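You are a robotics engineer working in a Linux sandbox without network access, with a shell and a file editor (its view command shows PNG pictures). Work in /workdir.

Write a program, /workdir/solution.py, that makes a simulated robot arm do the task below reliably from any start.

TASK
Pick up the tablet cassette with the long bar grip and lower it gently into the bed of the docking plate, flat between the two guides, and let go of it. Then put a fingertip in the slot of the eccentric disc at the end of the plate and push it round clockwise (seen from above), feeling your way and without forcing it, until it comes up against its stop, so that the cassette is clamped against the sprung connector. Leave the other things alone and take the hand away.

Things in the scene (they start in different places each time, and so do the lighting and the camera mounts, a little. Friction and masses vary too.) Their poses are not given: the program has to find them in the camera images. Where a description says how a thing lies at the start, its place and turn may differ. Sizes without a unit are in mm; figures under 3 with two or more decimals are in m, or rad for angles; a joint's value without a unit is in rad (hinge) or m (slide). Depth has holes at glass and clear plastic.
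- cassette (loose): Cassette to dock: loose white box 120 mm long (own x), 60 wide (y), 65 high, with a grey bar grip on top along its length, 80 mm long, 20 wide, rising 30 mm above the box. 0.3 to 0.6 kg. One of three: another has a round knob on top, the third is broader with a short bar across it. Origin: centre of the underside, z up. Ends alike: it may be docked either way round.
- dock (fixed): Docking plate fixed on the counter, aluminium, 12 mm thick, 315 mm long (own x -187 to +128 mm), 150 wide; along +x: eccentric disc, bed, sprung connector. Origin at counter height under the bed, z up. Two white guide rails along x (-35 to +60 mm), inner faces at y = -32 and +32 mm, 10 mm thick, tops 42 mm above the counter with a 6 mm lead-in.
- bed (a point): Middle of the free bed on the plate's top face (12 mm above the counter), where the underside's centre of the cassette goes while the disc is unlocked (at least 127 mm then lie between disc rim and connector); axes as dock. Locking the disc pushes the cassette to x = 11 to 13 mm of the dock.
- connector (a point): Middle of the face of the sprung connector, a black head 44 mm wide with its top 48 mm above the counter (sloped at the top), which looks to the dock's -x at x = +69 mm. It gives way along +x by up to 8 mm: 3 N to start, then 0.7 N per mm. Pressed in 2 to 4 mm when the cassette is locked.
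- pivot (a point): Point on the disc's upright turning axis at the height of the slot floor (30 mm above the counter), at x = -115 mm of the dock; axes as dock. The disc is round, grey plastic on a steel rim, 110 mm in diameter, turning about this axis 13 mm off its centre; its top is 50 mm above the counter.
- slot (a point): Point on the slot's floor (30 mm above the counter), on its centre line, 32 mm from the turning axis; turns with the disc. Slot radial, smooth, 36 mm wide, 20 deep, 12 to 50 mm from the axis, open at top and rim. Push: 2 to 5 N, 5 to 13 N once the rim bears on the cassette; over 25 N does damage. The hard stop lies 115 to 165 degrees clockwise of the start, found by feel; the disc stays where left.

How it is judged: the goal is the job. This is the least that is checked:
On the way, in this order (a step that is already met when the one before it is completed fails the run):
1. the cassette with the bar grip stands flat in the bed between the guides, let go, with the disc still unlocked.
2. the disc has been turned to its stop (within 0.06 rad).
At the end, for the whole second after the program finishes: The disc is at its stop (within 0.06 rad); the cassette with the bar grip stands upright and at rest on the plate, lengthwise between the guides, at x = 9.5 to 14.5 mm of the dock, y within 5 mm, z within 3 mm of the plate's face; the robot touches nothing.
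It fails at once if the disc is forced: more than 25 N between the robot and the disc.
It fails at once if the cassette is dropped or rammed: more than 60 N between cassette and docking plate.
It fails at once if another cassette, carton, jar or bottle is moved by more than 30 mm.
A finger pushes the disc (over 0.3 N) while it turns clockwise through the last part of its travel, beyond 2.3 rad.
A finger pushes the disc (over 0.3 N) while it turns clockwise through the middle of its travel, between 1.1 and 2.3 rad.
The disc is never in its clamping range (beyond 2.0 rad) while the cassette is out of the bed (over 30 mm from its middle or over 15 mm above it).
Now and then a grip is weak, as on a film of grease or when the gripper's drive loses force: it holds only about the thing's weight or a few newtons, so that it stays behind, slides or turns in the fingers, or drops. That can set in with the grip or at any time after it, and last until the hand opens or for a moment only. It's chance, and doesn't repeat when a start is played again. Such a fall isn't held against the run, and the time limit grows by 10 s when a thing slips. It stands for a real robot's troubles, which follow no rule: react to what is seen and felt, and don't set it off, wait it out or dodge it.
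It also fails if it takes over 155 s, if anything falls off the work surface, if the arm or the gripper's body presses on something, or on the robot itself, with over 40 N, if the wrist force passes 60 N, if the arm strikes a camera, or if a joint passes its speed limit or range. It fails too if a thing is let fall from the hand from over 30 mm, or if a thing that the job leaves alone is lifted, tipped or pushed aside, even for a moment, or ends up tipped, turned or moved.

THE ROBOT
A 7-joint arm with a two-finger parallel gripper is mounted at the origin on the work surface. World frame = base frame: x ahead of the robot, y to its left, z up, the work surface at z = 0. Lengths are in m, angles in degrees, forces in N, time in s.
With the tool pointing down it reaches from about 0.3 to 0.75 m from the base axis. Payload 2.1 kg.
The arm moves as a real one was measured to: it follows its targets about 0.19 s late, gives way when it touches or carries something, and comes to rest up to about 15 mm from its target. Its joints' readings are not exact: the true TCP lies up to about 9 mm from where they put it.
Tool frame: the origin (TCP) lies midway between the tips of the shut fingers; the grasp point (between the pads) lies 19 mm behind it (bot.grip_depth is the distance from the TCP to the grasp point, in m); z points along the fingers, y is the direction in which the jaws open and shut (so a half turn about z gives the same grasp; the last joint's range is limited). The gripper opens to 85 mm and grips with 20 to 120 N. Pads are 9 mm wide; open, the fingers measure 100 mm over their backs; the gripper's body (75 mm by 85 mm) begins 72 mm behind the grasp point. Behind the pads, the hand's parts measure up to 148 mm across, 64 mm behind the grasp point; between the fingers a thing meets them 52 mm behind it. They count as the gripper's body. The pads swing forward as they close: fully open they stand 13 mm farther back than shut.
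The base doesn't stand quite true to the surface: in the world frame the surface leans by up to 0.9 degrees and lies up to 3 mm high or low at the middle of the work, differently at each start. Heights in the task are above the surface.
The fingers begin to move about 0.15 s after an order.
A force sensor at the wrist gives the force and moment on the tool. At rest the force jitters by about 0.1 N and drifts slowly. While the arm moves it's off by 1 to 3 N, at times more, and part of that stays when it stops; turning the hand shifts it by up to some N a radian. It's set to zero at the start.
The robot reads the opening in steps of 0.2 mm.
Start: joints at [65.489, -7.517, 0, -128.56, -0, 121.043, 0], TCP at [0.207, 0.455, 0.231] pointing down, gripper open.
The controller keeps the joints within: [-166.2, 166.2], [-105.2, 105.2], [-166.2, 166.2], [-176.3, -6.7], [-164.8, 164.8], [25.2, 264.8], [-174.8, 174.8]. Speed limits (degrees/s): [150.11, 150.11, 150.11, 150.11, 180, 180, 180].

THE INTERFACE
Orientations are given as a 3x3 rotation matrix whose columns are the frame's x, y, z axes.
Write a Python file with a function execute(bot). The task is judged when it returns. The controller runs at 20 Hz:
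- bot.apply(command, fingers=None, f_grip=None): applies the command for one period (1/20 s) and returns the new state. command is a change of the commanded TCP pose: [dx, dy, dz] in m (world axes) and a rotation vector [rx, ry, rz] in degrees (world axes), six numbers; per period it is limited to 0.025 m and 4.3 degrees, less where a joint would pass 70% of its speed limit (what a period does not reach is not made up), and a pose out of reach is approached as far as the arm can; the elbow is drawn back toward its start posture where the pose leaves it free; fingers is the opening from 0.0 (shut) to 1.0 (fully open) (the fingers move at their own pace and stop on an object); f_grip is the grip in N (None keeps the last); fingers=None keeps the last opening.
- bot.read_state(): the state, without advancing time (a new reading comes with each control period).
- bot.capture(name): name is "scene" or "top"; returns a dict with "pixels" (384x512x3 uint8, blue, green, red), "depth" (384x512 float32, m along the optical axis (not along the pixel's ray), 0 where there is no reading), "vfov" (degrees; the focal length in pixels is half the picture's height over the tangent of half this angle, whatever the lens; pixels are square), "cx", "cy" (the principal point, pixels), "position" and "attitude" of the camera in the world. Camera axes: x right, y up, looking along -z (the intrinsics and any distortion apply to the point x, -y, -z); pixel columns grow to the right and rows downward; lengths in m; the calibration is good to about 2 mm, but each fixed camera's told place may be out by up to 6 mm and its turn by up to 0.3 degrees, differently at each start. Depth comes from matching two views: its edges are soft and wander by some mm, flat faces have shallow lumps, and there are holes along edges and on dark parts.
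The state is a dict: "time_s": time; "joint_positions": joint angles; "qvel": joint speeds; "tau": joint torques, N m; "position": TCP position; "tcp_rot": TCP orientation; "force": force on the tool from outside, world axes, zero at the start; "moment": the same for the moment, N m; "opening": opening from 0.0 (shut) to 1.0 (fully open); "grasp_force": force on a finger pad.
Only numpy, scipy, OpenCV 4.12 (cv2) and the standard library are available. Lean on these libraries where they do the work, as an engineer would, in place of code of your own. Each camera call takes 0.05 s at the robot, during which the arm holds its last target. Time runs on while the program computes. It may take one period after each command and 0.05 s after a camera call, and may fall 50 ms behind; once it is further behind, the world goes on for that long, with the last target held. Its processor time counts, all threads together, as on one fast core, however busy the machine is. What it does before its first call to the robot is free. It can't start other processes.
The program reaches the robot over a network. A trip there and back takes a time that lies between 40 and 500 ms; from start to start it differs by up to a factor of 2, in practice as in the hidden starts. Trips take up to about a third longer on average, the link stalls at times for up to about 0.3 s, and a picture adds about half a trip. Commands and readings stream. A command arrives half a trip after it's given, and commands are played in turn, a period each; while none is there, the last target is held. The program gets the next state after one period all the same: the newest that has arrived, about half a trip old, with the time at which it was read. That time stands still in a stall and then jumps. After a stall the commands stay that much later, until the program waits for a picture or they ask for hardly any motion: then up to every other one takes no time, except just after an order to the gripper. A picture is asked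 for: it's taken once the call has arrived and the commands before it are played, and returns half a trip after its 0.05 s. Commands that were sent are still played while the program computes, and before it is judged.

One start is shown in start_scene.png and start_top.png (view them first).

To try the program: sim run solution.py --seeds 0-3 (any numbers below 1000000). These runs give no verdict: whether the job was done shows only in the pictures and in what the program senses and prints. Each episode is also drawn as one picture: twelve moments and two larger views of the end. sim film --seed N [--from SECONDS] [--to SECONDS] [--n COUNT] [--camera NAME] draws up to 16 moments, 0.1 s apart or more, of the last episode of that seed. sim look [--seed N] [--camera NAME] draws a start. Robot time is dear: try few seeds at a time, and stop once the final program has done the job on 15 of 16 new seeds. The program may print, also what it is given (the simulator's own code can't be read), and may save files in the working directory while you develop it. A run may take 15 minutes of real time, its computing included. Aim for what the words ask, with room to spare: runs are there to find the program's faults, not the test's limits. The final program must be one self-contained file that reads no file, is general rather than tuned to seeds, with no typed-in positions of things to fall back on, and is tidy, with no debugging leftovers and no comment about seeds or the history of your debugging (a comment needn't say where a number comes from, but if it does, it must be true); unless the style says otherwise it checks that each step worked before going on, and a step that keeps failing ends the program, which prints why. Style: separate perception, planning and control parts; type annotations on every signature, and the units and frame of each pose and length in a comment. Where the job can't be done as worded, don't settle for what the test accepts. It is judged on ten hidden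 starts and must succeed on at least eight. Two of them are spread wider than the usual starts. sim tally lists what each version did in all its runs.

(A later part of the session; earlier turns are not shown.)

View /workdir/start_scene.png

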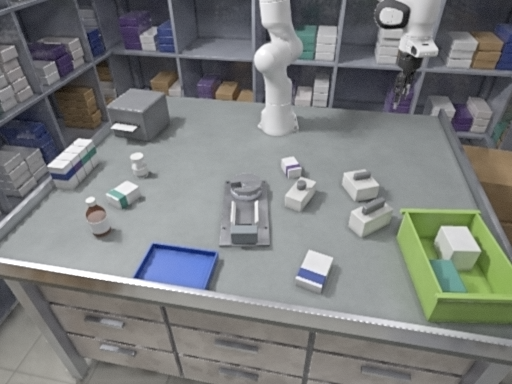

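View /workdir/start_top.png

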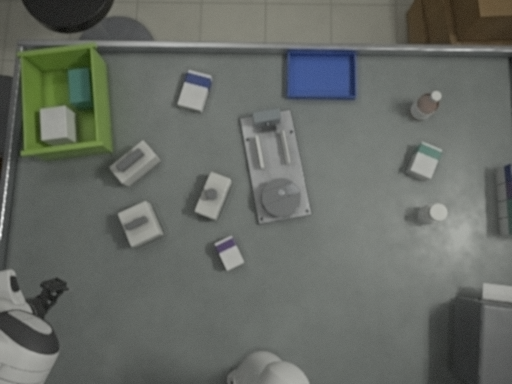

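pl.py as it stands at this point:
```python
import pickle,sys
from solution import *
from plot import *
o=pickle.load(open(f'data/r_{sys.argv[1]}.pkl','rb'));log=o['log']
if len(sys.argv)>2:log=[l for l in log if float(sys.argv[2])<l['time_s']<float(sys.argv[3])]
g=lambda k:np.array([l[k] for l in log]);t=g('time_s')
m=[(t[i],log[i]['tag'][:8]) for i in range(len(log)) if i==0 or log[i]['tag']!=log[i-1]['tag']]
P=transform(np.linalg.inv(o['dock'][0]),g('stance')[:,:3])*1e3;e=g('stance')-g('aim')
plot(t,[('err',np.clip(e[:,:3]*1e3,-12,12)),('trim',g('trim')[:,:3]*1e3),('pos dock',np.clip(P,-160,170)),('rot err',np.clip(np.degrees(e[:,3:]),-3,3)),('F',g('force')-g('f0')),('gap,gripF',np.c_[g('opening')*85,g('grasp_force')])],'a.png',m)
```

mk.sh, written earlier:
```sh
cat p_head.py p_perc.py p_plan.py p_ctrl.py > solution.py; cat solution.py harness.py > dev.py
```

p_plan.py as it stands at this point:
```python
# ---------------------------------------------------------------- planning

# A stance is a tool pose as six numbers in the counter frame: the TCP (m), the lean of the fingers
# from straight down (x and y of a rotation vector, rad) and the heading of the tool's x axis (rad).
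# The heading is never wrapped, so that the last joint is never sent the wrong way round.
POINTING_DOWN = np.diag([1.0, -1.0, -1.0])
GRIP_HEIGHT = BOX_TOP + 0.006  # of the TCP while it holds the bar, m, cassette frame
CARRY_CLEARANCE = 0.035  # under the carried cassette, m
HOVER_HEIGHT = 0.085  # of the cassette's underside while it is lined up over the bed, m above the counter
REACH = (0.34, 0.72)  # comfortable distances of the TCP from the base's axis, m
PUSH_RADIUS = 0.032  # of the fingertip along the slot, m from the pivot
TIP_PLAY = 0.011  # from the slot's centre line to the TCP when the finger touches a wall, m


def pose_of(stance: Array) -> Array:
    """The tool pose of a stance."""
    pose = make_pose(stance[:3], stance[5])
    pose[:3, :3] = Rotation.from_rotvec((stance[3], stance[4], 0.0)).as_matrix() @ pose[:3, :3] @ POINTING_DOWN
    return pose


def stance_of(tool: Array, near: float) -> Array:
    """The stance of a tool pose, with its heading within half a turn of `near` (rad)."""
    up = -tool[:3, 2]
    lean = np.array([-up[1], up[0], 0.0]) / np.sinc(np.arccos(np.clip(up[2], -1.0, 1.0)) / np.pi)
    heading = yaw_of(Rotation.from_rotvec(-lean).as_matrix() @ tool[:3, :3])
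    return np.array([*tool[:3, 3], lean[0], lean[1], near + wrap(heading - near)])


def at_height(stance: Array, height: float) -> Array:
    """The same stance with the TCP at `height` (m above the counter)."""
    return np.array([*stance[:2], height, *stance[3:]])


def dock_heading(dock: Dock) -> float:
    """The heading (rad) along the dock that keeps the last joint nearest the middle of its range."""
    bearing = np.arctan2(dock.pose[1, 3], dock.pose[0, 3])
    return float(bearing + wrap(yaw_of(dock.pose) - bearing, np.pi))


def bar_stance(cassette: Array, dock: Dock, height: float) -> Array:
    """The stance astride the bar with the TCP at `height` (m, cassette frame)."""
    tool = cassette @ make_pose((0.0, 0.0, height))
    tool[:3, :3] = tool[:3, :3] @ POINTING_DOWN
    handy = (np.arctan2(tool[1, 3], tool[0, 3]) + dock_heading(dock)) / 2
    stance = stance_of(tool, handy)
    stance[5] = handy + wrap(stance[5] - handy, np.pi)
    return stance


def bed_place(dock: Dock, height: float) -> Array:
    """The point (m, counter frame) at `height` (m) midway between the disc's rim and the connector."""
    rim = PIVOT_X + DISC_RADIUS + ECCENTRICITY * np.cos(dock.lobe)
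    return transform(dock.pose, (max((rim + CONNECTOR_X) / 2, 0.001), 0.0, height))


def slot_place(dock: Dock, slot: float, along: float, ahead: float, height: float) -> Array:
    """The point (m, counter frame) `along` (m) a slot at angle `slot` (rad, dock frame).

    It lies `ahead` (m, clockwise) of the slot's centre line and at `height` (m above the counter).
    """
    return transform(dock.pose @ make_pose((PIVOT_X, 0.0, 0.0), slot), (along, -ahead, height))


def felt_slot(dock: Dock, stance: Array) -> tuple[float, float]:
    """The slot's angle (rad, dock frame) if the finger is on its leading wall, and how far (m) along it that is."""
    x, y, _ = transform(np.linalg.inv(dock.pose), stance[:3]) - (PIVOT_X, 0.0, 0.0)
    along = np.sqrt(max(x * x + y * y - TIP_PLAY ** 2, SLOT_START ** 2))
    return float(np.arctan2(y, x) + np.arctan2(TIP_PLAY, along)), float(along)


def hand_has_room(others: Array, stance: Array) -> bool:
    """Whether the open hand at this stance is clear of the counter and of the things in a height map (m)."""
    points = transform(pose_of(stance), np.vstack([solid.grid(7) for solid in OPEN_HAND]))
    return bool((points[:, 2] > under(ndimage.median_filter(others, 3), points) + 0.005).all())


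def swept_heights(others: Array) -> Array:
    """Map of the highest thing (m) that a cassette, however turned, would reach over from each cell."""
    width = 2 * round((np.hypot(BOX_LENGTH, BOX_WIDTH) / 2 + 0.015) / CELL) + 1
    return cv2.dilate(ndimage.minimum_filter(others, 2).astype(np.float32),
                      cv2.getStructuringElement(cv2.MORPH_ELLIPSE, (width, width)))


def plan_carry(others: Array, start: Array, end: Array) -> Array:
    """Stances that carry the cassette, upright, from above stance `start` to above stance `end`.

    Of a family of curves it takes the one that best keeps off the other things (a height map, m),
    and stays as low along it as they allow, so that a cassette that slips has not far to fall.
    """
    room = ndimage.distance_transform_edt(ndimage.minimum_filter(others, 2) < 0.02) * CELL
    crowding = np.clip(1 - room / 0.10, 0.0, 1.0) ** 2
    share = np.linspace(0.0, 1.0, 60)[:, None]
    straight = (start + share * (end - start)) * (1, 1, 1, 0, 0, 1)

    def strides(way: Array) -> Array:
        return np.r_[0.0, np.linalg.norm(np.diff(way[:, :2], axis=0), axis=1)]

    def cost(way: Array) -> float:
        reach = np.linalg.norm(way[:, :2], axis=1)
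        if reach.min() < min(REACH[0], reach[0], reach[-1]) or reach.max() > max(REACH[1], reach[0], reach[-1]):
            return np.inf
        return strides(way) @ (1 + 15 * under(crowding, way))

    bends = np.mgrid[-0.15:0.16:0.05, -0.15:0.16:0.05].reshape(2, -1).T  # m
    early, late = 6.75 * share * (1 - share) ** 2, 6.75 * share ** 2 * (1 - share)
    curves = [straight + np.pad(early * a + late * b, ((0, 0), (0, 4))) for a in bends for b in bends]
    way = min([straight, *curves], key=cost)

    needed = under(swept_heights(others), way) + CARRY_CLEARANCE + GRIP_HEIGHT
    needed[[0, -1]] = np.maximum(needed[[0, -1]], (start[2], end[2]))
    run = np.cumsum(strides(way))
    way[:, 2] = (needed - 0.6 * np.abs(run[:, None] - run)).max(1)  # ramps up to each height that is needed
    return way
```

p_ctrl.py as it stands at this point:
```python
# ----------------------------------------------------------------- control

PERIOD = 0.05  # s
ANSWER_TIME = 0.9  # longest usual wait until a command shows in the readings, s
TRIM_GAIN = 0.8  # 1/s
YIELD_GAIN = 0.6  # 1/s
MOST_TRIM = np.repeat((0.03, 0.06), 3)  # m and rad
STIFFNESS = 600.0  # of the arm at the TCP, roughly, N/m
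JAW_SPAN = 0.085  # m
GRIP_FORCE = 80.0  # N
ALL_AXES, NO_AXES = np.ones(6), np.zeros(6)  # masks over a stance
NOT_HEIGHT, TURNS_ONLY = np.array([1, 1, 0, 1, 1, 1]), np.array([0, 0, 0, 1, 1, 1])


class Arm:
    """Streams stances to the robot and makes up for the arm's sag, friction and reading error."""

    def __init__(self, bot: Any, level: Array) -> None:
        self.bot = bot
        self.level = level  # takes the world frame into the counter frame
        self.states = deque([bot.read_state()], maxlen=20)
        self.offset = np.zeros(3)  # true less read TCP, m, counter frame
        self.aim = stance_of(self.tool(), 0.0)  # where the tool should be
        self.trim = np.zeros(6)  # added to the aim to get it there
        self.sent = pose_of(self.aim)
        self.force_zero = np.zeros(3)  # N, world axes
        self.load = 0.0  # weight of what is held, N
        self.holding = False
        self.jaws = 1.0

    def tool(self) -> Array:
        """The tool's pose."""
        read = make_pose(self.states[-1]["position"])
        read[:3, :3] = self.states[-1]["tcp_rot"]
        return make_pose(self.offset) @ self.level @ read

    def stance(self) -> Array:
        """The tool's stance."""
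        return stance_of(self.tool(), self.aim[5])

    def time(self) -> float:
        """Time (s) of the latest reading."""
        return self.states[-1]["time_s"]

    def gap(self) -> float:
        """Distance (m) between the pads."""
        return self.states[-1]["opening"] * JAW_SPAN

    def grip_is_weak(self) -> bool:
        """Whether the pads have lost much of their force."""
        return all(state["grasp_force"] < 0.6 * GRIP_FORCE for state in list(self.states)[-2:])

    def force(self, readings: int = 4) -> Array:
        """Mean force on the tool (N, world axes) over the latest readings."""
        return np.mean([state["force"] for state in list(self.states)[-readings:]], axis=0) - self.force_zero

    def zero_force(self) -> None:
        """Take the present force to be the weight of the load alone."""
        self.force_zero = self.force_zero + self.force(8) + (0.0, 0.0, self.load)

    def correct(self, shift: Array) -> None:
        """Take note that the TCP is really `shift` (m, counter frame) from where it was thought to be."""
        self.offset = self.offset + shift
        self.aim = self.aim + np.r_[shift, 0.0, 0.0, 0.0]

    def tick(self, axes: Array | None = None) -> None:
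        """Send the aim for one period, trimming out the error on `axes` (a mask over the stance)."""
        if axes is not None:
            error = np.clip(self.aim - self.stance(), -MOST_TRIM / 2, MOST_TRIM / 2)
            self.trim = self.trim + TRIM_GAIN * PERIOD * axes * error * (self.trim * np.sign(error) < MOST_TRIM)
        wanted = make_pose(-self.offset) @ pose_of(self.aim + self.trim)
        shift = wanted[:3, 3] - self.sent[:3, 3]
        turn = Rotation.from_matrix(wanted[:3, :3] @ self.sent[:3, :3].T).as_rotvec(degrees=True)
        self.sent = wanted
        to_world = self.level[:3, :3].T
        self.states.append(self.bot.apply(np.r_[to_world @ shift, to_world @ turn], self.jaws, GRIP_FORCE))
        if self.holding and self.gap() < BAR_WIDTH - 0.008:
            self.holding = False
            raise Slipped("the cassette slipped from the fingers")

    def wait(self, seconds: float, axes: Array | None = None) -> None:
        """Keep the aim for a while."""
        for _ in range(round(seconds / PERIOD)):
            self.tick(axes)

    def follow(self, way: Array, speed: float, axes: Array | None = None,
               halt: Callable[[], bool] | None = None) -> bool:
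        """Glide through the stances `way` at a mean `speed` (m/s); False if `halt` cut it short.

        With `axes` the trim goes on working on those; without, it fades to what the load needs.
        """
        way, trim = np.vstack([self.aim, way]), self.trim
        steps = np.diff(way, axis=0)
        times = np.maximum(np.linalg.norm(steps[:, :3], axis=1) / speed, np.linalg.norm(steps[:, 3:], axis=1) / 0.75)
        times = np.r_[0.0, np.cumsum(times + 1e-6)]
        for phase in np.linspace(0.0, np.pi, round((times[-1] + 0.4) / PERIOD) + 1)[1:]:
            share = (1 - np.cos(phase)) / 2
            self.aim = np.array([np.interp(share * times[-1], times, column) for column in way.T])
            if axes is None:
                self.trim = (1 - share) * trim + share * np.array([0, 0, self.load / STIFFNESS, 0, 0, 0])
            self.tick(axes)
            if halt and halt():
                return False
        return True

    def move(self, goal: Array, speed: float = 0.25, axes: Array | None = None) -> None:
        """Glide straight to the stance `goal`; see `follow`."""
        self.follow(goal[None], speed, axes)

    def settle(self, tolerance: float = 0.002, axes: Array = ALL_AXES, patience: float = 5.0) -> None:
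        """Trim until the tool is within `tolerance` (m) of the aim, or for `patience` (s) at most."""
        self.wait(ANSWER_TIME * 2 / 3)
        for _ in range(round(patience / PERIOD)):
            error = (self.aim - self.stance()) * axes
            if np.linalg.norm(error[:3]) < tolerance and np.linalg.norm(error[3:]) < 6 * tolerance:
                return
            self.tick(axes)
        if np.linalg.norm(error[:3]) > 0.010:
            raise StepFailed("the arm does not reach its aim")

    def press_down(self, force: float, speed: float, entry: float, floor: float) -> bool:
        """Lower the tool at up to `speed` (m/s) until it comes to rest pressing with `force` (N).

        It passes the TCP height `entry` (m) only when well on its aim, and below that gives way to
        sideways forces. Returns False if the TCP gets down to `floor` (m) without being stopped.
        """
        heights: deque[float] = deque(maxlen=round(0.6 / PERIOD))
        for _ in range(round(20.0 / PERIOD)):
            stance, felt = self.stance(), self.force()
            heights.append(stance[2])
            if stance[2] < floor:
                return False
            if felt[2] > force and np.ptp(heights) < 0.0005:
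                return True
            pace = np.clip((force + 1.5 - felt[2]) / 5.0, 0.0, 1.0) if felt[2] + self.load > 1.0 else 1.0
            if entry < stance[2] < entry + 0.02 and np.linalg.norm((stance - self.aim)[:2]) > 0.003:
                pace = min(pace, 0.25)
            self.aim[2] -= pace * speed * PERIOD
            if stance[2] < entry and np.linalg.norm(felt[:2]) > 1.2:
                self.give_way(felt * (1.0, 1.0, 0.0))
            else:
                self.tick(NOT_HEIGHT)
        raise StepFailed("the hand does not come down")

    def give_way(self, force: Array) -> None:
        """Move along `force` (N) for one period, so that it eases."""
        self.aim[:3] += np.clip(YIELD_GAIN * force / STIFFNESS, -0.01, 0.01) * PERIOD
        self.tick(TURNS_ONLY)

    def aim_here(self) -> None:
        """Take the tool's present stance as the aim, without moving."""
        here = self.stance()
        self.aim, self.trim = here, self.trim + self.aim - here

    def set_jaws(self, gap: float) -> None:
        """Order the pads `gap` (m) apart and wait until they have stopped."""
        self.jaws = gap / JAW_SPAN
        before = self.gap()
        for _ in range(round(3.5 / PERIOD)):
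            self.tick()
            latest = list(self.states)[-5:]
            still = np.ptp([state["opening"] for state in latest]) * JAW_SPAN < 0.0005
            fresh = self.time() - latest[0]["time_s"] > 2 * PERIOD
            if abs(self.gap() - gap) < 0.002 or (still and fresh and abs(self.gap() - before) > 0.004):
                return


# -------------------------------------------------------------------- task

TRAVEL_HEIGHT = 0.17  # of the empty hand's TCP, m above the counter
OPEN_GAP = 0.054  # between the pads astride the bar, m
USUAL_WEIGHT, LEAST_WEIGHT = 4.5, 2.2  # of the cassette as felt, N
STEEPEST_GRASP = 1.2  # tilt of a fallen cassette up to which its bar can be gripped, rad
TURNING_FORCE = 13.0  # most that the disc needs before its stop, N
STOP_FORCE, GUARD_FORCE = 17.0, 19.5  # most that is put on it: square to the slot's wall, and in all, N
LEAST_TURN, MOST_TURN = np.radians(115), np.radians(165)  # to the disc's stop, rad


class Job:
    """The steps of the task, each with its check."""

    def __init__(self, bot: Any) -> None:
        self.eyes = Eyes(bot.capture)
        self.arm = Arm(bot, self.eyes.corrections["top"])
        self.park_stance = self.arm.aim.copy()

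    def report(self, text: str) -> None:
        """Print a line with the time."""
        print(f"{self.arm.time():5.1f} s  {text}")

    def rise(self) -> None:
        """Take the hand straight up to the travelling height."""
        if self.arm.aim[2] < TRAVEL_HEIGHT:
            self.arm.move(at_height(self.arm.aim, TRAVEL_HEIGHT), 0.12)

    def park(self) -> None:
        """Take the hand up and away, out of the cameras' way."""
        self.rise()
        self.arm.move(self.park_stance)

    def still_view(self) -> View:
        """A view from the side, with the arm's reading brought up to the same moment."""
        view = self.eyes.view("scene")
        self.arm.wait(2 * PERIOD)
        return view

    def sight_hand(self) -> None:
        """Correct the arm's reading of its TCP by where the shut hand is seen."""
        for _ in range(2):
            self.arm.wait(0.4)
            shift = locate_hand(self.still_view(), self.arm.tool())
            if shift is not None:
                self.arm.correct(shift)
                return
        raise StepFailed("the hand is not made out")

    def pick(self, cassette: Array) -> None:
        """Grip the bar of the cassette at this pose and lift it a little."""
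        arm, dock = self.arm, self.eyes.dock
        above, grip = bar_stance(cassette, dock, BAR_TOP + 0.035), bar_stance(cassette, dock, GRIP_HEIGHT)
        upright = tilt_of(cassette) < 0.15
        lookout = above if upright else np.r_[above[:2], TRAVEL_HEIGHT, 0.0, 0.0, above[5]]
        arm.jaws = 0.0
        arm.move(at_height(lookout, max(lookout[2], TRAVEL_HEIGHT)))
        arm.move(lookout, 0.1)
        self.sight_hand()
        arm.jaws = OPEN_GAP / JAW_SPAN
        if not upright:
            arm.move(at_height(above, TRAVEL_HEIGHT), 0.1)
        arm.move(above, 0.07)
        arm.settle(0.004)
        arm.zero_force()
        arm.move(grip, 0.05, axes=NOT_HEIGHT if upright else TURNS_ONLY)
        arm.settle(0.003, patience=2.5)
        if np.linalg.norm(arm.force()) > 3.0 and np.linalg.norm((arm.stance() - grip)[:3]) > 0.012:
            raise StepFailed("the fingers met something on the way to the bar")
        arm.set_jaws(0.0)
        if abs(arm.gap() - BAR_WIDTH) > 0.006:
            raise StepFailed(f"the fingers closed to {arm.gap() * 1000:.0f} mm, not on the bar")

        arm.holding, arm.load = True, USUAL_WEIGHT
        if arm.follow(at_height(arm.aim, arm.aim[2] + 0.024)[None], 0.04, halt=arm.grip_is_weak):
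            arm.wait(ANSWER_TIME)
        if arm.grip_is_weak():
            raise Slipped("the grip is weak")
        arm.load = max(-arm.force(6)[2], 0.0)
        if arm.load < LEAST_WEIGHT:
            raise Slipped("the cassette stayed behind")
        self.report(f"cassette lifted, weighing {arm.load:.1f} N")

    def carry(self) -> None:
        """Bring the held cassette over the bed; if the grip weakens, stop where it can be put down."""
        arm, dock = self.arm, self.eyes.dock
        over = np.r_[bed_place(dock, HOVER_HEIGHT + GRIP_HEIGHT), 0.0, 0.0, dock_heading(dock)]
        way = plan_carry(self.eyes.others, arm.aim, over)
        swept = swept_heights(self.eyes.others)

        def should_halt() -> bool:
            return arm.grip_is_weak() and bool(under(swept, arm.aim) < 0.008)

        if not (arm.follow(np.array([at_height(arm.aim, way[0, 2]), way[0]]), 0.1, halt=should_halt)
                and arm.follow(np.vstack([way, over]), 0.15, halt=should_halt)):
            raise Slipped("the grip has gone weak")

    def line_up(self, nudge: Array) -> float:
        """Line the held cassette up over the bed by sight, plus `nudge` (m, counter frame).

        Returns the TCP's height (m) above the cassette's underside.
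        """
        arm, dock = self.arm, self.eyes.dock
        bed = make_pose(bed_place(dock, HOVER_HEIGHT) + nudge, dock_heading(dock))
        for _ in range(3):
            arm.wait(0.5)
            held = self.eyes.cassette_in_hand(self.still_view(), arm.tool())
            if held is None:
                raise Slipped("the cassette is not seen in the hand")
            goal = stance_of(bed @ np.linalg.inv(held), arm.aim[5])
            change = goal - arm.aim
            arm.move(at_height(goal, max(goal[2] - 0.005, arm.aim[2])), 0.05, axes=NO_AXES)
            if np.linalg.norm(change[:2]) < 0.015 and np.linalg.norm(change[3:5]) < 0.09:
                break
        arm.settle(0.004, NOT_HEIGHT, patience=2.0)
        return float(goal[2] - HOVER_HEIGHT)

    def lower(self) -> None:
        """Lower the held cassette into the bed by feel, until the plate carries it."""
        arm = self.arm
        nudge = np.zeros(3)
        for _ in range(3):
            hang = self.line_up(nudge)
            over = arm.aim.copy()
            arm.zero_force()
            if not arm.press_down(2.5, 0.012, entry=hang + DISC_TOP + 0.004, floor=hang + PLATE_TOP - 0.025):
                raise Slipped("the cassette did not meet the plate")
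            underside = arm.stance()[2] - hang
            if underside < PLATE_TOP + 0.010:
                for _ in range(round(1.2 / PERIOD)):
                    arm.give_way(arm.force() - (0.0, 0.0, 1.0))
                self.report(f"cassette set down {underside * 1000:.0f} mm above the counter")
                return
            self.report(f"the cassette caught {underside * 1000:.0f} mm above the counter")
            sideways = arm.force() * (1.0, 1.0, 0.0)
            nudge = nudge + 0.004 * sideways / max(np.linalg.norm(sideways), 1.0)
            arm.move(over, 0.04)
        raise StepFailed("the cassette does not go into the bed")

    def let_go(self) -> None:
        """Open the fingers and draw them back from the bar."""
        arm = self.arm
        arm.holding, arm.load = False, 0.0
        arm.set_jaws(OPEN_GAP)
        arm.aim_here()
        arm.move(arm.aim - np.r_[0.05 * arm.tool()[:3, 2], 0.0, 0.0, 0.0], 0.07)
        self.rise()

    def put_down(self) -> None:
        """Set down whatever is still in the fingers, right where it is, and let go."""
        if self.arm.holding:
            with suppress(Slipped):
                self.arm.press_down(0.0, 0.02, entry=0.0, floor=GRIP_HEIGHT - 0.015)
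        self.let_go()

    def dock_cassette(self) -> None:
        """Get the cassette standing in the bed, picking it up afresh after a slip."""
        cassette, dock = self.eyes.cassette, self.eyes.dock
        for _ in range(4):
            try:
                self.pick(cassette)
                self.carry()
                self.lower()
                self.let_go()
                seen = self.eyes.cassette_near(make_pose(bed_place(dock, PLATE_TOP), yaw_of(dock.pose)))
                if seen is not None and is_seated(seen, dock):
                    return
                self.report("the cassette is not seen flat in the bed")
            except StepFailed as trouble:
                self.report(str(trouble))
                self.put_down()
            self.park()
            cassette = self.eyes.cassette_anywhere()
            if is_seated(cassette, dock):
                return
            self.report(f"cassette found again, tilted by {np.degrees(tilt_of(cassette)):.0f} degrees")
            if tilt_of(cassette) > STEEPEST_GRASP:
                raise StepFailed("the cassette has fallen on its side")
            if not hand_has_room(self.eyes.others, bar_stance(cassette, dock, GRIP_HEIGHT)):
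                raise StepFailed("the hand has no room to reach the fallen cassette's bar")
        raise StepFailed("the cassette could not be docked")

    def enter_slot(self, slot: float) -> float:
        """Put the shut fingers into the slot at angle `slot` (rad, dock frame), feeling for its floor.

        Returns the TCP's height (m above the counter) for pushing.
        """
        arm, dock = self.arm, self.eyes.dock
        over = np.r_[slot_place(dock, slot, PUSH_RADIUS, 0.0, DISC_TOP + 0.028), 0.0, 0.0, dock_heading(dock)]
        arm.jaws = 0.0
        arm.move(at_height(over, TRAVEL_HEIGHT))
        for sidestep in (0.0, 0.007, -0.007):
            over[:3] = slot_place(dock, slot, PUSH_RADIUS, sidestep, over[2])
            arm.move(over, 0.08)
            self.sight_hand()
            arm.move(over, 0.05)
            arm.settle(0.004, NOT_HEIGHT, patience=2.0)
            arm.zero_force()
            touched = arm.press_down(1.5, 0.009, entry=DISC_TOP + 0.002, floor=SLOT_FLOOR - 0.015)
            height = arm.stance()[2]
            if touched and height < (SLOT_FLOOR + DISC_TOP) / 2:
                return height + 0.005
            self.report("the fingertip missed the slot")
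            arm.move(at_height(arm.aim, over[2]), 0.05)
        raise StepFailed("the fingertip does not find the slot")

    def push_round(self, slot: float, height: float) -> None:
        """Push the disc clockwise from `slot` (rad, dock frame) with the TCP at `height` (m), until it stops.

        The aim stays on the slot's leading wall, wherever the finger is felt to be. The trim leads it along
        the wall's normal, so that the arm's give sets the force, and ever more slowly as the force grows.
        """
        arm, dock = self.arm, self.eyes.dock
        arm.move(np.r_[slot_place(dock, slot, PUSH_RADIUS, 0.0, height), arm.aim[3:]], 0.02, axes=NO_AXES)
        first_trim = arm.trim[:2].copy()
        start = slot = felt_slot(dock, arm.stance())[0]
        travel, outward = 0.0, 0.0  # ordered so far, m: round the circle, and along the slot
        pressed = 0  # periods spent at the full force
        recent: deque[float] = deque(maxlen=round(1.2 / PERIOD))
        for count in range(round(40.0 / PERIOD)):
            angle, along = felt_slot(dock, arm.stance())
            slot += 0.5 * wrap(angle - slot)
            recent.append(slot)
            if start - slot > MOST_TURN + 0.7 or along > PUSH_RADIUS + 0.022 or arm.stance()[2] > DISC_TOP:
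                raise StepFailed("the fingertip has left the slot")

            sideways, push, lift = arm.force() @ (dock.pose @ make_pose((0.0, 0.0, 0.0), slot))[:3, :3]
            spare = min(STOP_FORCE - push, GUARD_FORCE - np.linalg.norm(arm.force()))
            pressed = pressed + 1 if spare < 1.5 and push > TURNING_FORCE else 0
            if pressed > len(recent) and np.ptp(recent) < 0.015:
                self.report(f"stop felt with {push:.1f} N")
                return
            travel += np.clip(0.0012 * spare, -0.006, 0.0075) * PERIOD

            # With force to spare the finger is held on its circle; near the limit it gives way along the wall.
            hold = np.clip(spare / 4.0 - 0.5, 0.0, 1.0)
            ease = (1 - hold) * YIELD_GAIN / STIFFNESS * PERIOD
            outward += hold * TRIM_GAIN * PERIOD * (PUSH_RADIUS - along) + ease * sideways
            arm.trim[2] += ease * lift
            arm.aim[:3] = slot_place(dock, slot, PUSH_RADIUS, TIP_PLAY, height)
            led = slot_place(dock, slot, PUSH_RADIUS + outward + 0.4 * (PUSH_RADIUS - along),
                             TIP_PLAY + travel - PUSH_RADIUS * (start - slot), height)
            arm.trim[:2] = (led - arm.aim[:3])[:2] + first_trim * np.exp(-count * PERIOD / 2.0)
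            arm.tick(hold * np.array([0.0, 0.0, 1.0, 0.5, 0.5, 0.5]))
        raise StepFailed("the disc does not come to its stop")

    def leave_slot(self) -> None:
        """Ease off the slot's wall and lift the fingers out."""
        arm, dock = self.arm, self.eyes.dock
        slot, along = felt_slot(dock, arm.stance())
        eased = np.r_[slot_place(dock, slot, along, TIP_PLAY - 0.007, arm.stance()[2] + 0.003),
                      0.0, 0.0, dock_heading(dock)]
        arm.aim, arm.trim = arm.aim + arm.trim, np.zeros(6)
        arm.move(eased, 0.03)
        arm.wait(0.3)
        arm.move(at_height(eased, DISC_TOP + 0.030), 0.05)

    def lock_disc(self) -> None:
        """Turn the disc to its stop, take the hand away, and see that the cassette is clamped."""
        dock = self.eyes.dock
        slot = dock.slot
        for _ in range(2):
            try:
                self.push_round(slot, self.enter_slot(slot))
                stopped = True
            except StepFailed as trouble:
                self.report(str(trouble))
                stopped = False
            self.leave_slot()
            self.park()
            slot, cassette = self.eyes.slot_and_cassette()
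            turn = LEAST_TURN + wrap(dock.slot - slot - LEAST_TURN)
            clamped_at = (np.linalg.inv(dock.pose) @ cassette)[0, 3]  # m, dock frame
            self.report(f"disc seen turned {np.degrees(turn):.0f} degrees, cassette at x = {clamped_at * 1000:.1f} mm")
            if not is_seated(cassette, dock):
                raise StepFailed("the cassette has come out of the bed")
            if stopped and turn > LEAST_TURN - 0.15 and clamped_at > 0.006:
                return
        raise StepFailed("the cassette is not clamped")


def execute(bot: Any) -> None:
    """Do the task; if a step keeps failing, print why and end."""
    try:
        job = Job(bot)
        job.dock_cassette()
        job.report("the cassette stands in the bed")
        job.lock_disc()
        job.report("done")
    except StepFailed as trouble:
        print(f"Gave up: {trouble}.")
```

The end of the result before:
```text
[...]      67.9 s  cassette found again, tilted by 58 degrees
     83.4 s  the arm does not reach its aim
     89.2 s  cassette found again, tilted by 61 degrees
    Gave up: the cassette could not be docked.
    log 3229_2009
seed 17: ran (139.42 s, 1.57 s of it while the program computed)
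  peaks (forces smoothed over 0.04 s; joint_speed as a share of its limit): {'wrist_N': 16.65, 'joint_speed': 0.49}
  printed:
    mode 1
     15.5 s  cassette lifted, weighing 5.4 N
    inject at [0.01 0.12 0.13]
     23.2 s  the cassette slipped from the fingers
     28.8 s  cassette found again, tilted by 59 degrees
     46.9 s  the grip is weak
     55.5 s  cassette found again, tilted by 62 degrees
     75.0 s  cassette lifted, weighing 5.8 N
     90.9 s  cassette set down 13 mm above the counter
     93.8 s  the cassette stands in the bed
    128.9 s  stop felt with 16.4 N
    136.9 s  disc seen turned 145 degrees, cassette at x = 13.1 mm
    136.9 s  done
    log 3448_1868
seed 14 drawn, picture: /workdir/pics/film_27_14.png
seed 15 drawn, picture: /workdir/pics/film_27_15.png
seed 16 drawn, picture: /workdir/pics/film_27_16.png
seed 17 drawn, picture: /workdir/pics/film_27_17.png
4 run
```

```bash
cd /workdir; python3 pl.py 3149_1982 28 76; cp a.png b.png; python3 pl.py 3229_2009 24 46; cat > t6.py <<'E'
import pickle,numpy as np
np.set_printoptions(precision=2,suppress=True,linewidth=200)
for n,T in(('3229_2009',39.5),('3336_1921',40),('3149_1982',41),('3448_1868',45)):
    o=pickle.load(open(f'data/r_{n}.pkl','rb'));l=min(o['log'],key=lambda l:abs(l['time_s']-T))
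    print(n,l['joint_positions'],l['aim'],(l['stance']-l['aim'])*1e3,l['force']-l['f0'],l['grasp_force'])
E
python3 t6.py; sim film --seed 16 --from 30 --to 41 --n 6 --camera scene
```

View /workdir/a.png

View /workdir/b.png

View /workdir/pics/part_2_16.png

```text
3229_2009 [-61.05  83.63  49.32 -28.15   1.78  68.39 -29.46] [ 0.58 -0.33  0.1   1.08 -0.11 -0.08] [-11.39  19.53   0.31  -3.01 -16.52  -8.93] [-2.87  4.87 -0.44] 0.0
3336_1921 [-54.12  79.5   37.93 -28.8    2.93  60.73 -41.3 ] [ 0.57 -0.3   0.1   1.06  0.23  0.22] [-34.93  36.46  -2.2  -70.22 -35.36 -18.51] [-0.61  1.09  0.17] 0.0
3149_1982 [-52.    46.46  21.96 -94.02  42.05 109.8  -45.61] [ 0.61 -0.13  0.07  0.97 -0.29 -0.23] [ 1.14  0.63 -3.86 -1.79  7.48  6.5 ] [ 0.26 -0.12 -0.02] 0.0
3448_1868 [-56.11  61.99  20.11 -63.42  25.9   82.35 -44.98] [ 0.55 -0.24  0.07  1.04 -0.04 -0.02] [ 0.89 -2.79 -3.77 -6.27  9.15  3.27] [ 0.34 -0.07 -0.18] 0.0
picture: /workdir/pics/part_2_16.png
```

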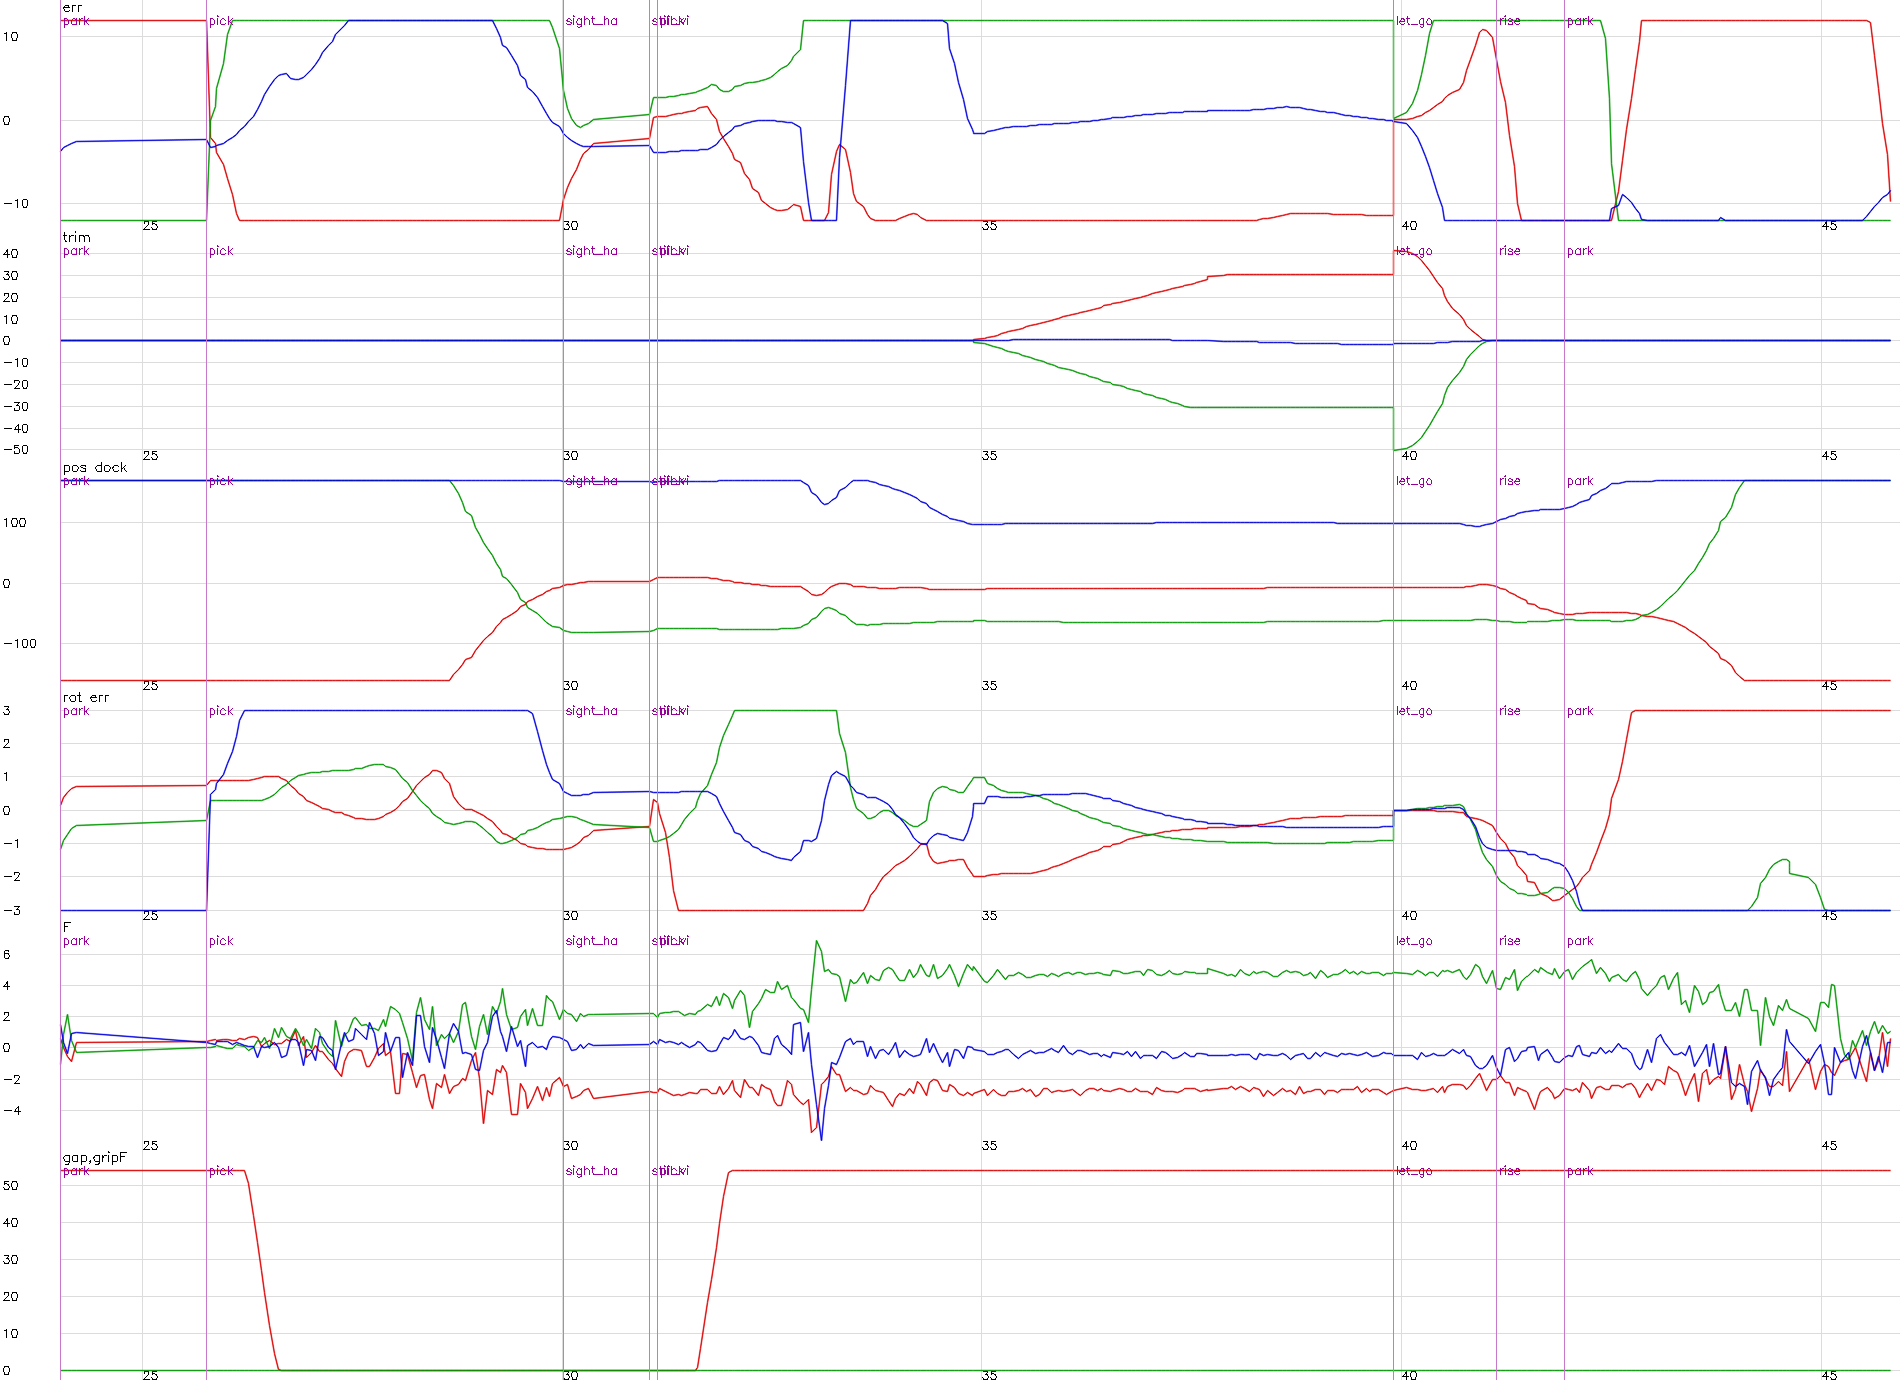

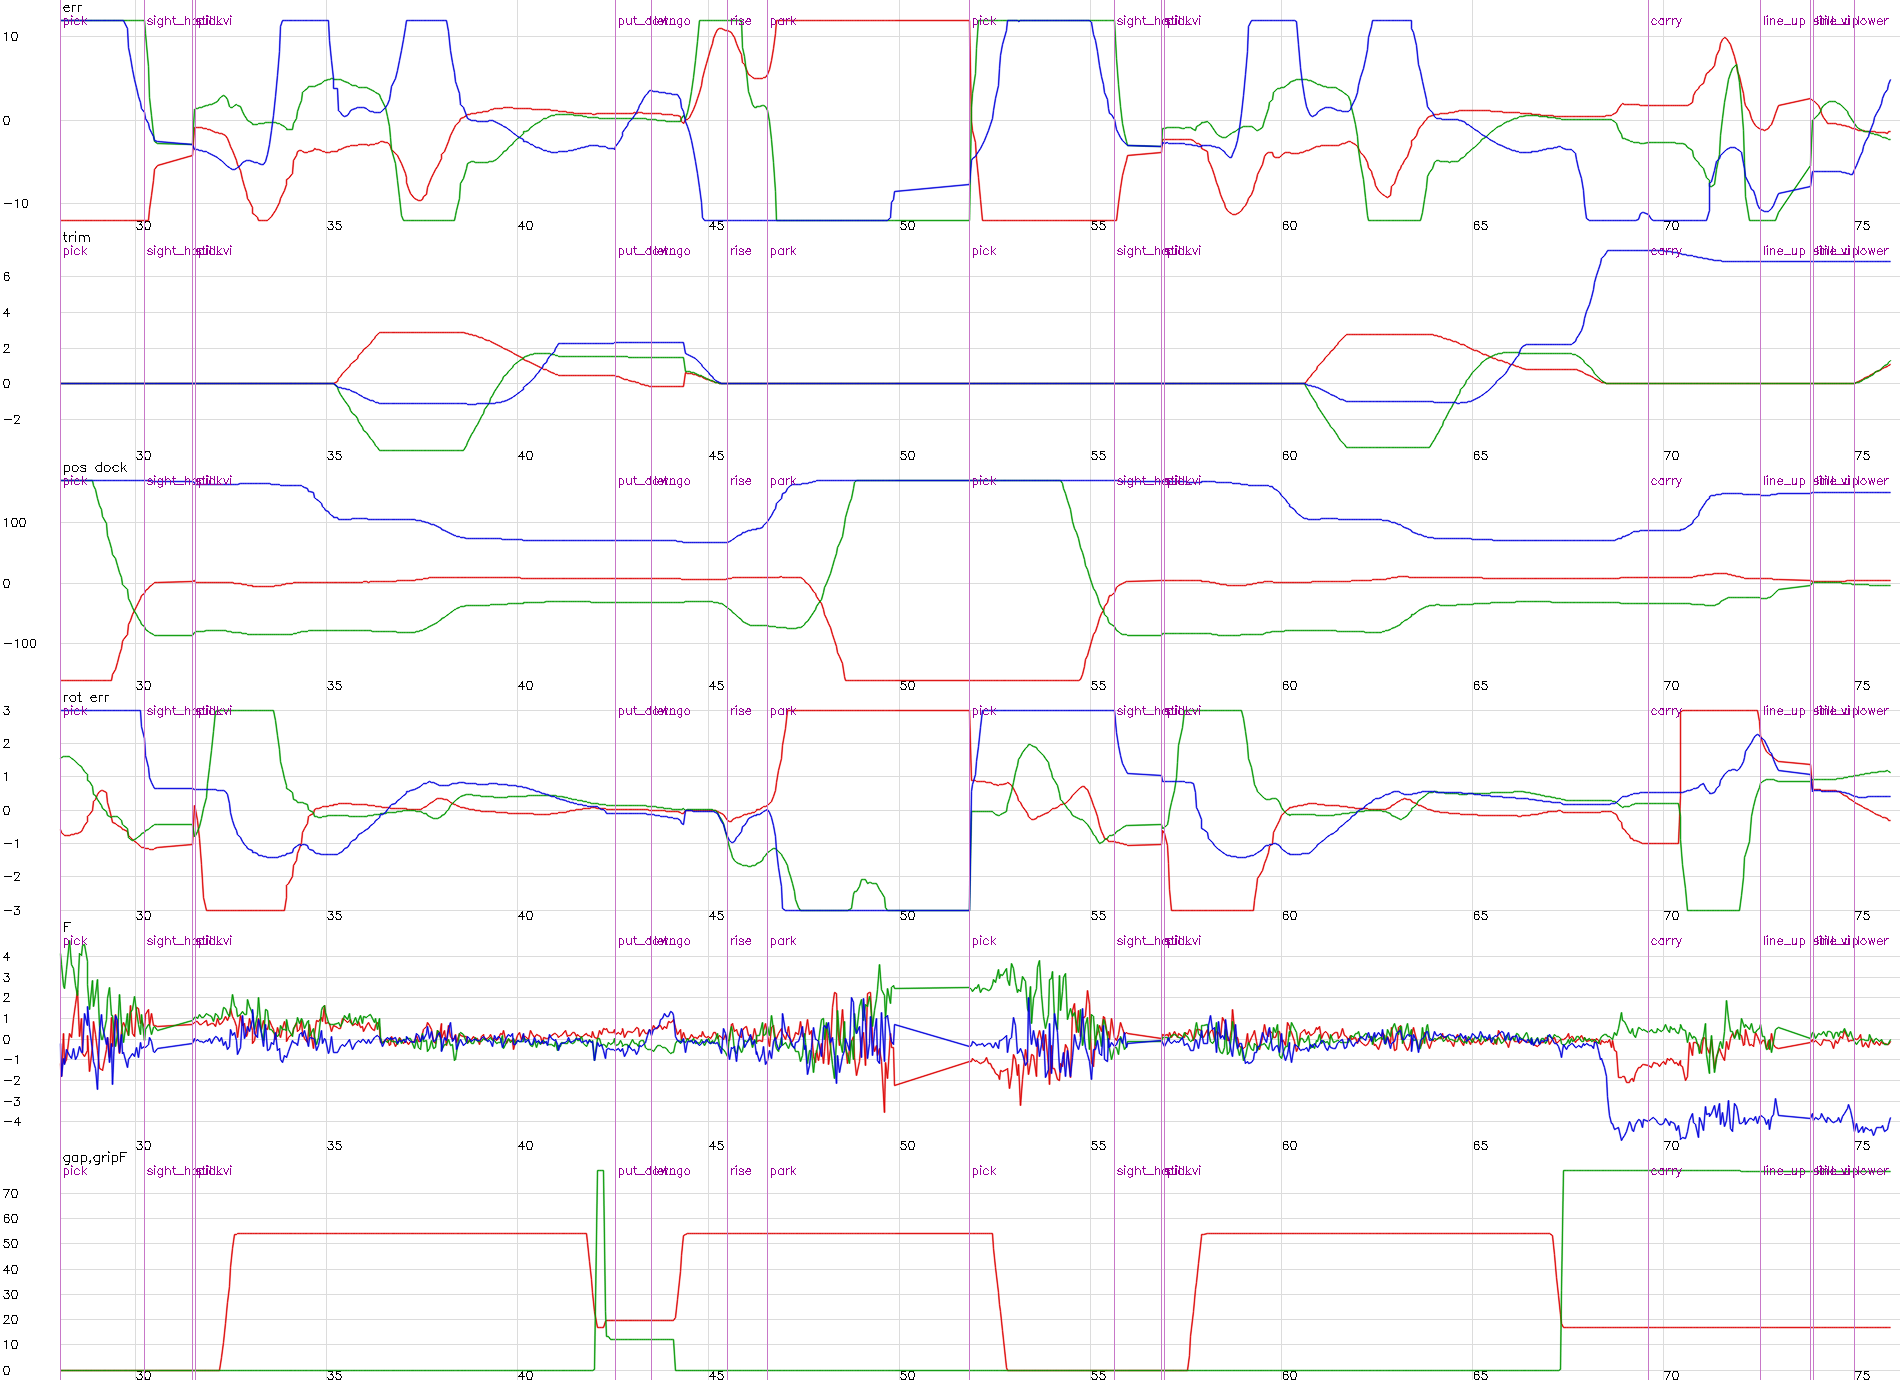

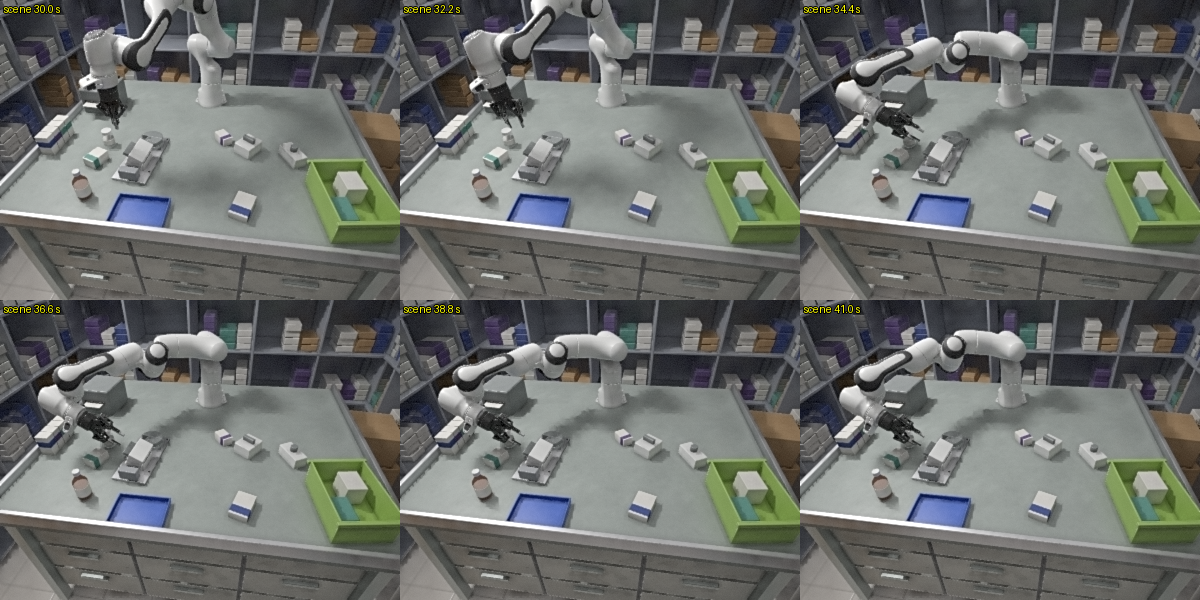

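```bash
cd /workdir; python3 - <<'E'
s=open('p_plan.py').read()
s=s.replace('''def hand_has_room''','''def within_reach(stance: Array) -> bool:
    """Whether the arm can take this stance without stretching its elbow straight."""
    wrist = transform(pose_of(stance), (0.0, 0.0, -WRIST_BEHIND_TCP))
    return bool(np.linalg.norm(wrist - (0.0, 0.0, SHOULDER_HEIGHT)) < LONGEST_ARM)


def hand_has_room''')
s=s.replace("PUSH_RADIUS =","WRIST_BEHIND_TCP, SHOULDER_HEIGHT, LONGEST_ARM = 0.31, 0.333, 0.79  # m; the last from shoulder to wrist\nPUSH_RADIUS =",1)
open('p_plan.py','w').write(s)
s=open('p_ctrl.py').read()
s=s.replace('''            if not hand_has_room(self.eyes.others, bar_stance(cassette, dock, GRIP_HEIGHT)):
                raise StepFailed("the hand has no room to reach the fallen cassette's bar")
''','''            if not (within_reach(bar_stance(cassette, dock, BAR_TOP))
                    and hand_has_room(self.eyes.others, bar_stance(cassette, dock, GRIP_HEIGHT))):
                raise StepFailed("the hand cannot get at the fallen cassette's bar")
''')
open('p_ctrl.py','w').write(s)
E
sh mk.sh
cat > inj2.py <<'E'

_apply=_Rec.apply
def _inj(s,c,f=None,g=None):
    if not hasattr(s,'n'):s.n=0;s.k=0;s.K=int(s.pics[0]['position'][0]*1e5)%30
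    if s.log and s.log[-1]['tag'] in('line_up','lower'):s.k+=1
    if s.k>25+s.K*2 and s.n<6:
        if not s.n:print('inject',s.log[-1]['tag'],transform(np.linalg.inv(s.job.eyes.dock.pose),s.log[-1]['stance'][:3])*1e3)
        s.n+=1;f=.30
    return _apply(s,c,f,g)
_Rec.apply=_inj
E
cat > inj3.py <<'E'

_lu=Job.line_up
def _l(s,n):
    s.cnt=getattr(s,'cnt',0)+1
    b=s.eyes.dock.pose[:3,:3]@((0,.010,0) if s.eyes.dock.pose[1,0]<0 else (-.013,0,0))
    print('bias',b);return _lu(s,n+b*(1 if s.cnt==1 else .6))
Job.line_up=_l
_es=Job.enter_slot
def _e(s,slot):return _es(s,slot+.5)
Job.enter_slot=_e
E
cat dev.py inj2.py > dev_inj.py; sim run dev_inj.py --seeds 18-19;cat dev.py inj3.py > dev_inj.py; sim run dev_inj.py --seeds 3-4
```

```text
seed 18: ran (110.23 s, 1.23 s of it while the program computed)
  peaks (forces smoothed over 0.04 s; joint_speed as a share of its limit): {'wrist_N': 17.71, 'joint_speed': 0.25}
  printed:
     15.3 s  cassette lifted, weighing 3.9 N
    inject lower [  0.41  -2.35 146.75]
     24.1 s  the cassette slipped from the fingers
     28.9 s  cassette found again, tilted by 30 degrees
     46.1 s  cassette lifted, weighing 4.1 N
     61.9 s  cassette set down 14 mm above the counter
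     64.8 s  the cassette stands in the bed
     99.9 s  stop felt with 16.4 N
    107.7 s  disc seen turned 140 degrees, cassette at x = 12.5 mm
    107.7 s  done
    log 3162_1970
seed 19: ran (75.47 s, 0.83 s of it while the program computed)
  peaks (forces smoothed over 0.04 s; joint_speed as a share of its limit): {'wrist_N': 16.21, 'joint_speed': 0.23}
  printed:
     12.2 s  cassette lifted, weighing 4.5 N
    inject lower [-11.56  -3.49 143.12]
     23.3 s  the cassette slipped from the fingers
     28.8 s  the cassette stands in the bed
     65.0 s  stop felt with 15.8 N
     72.9 s  disc seen turned 134 degrees, cassette at x = 13.1 mm
     72.9 s  done
    log 3335_1950
seed 18 drawn, picture: /workdir/pics/film_29_18.png
seed 19 drawn, picture: /workdir/pics/film_29_19.png
2 run
seed 3: ran (117.24 s, 1.07 s of it while the program computed)
  peaks (forces smoothed over 0.04 s; joint_speed as a share of its limit): {'wrist_N': 16.36, 'joint_speed': 0.29}
  printed:
     12.6 s  cassette lifted, weighing 4.0 N
    bias [-0.01 -0.    0.  ]
     27.6 s  the cassette caught 50 mm above the counter
    bias [-0.01 -0.    0.  ]
     38.6 s  the cassette caught 29 mm above the counter
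    bias [-0.01 -0.    0.  ]
     48.4 s  the cassette caught 49 mm above the counter
     50.1 s  the cassette does not go into the bed
     58.6 s  the cassette stands in the bed
     71.0 s  the fingertip missed the slot
    107.1 s  stop felt with 16.3 N
    114.8 s  disc seen turned 135 degrees, cassette at x = 12.1 mm
    114.8 s  done
    log 3173_1970
seed 4: ran (105.46 s, 0.84 s of it while the program computed)
  peaks (forces smoothed over 0.04 s; joint_speed as a share of its limit): {'wrist_N': 16.44, 'joint_speed': 0.27}
  printed:
     15.9 s  cassette lifted, weighing 4.5 N
    bias [0.   0.01 0.  ]
     28.4 s  the cassette caught 42 mm above the counter
    bias [0.   0.01 0.  ]
     45.1 s  cassette set down 13 mm above the counter
     48.1 s  the cassette stands in the bed
     58.0 s  the fingertip missed the slot
     94.8 s  stop felt with 16.1 N
    102.9 s  disc seen turned 141 degrees, cassette at x = 11.1 mm
    102.9 s  done
    log 3229_2025
seed 3 drawn, picture: /workdir/pics/film_31_3.png
seed 4 drawn, picture: /workdir/pics/film_31_4.png
2 run
```

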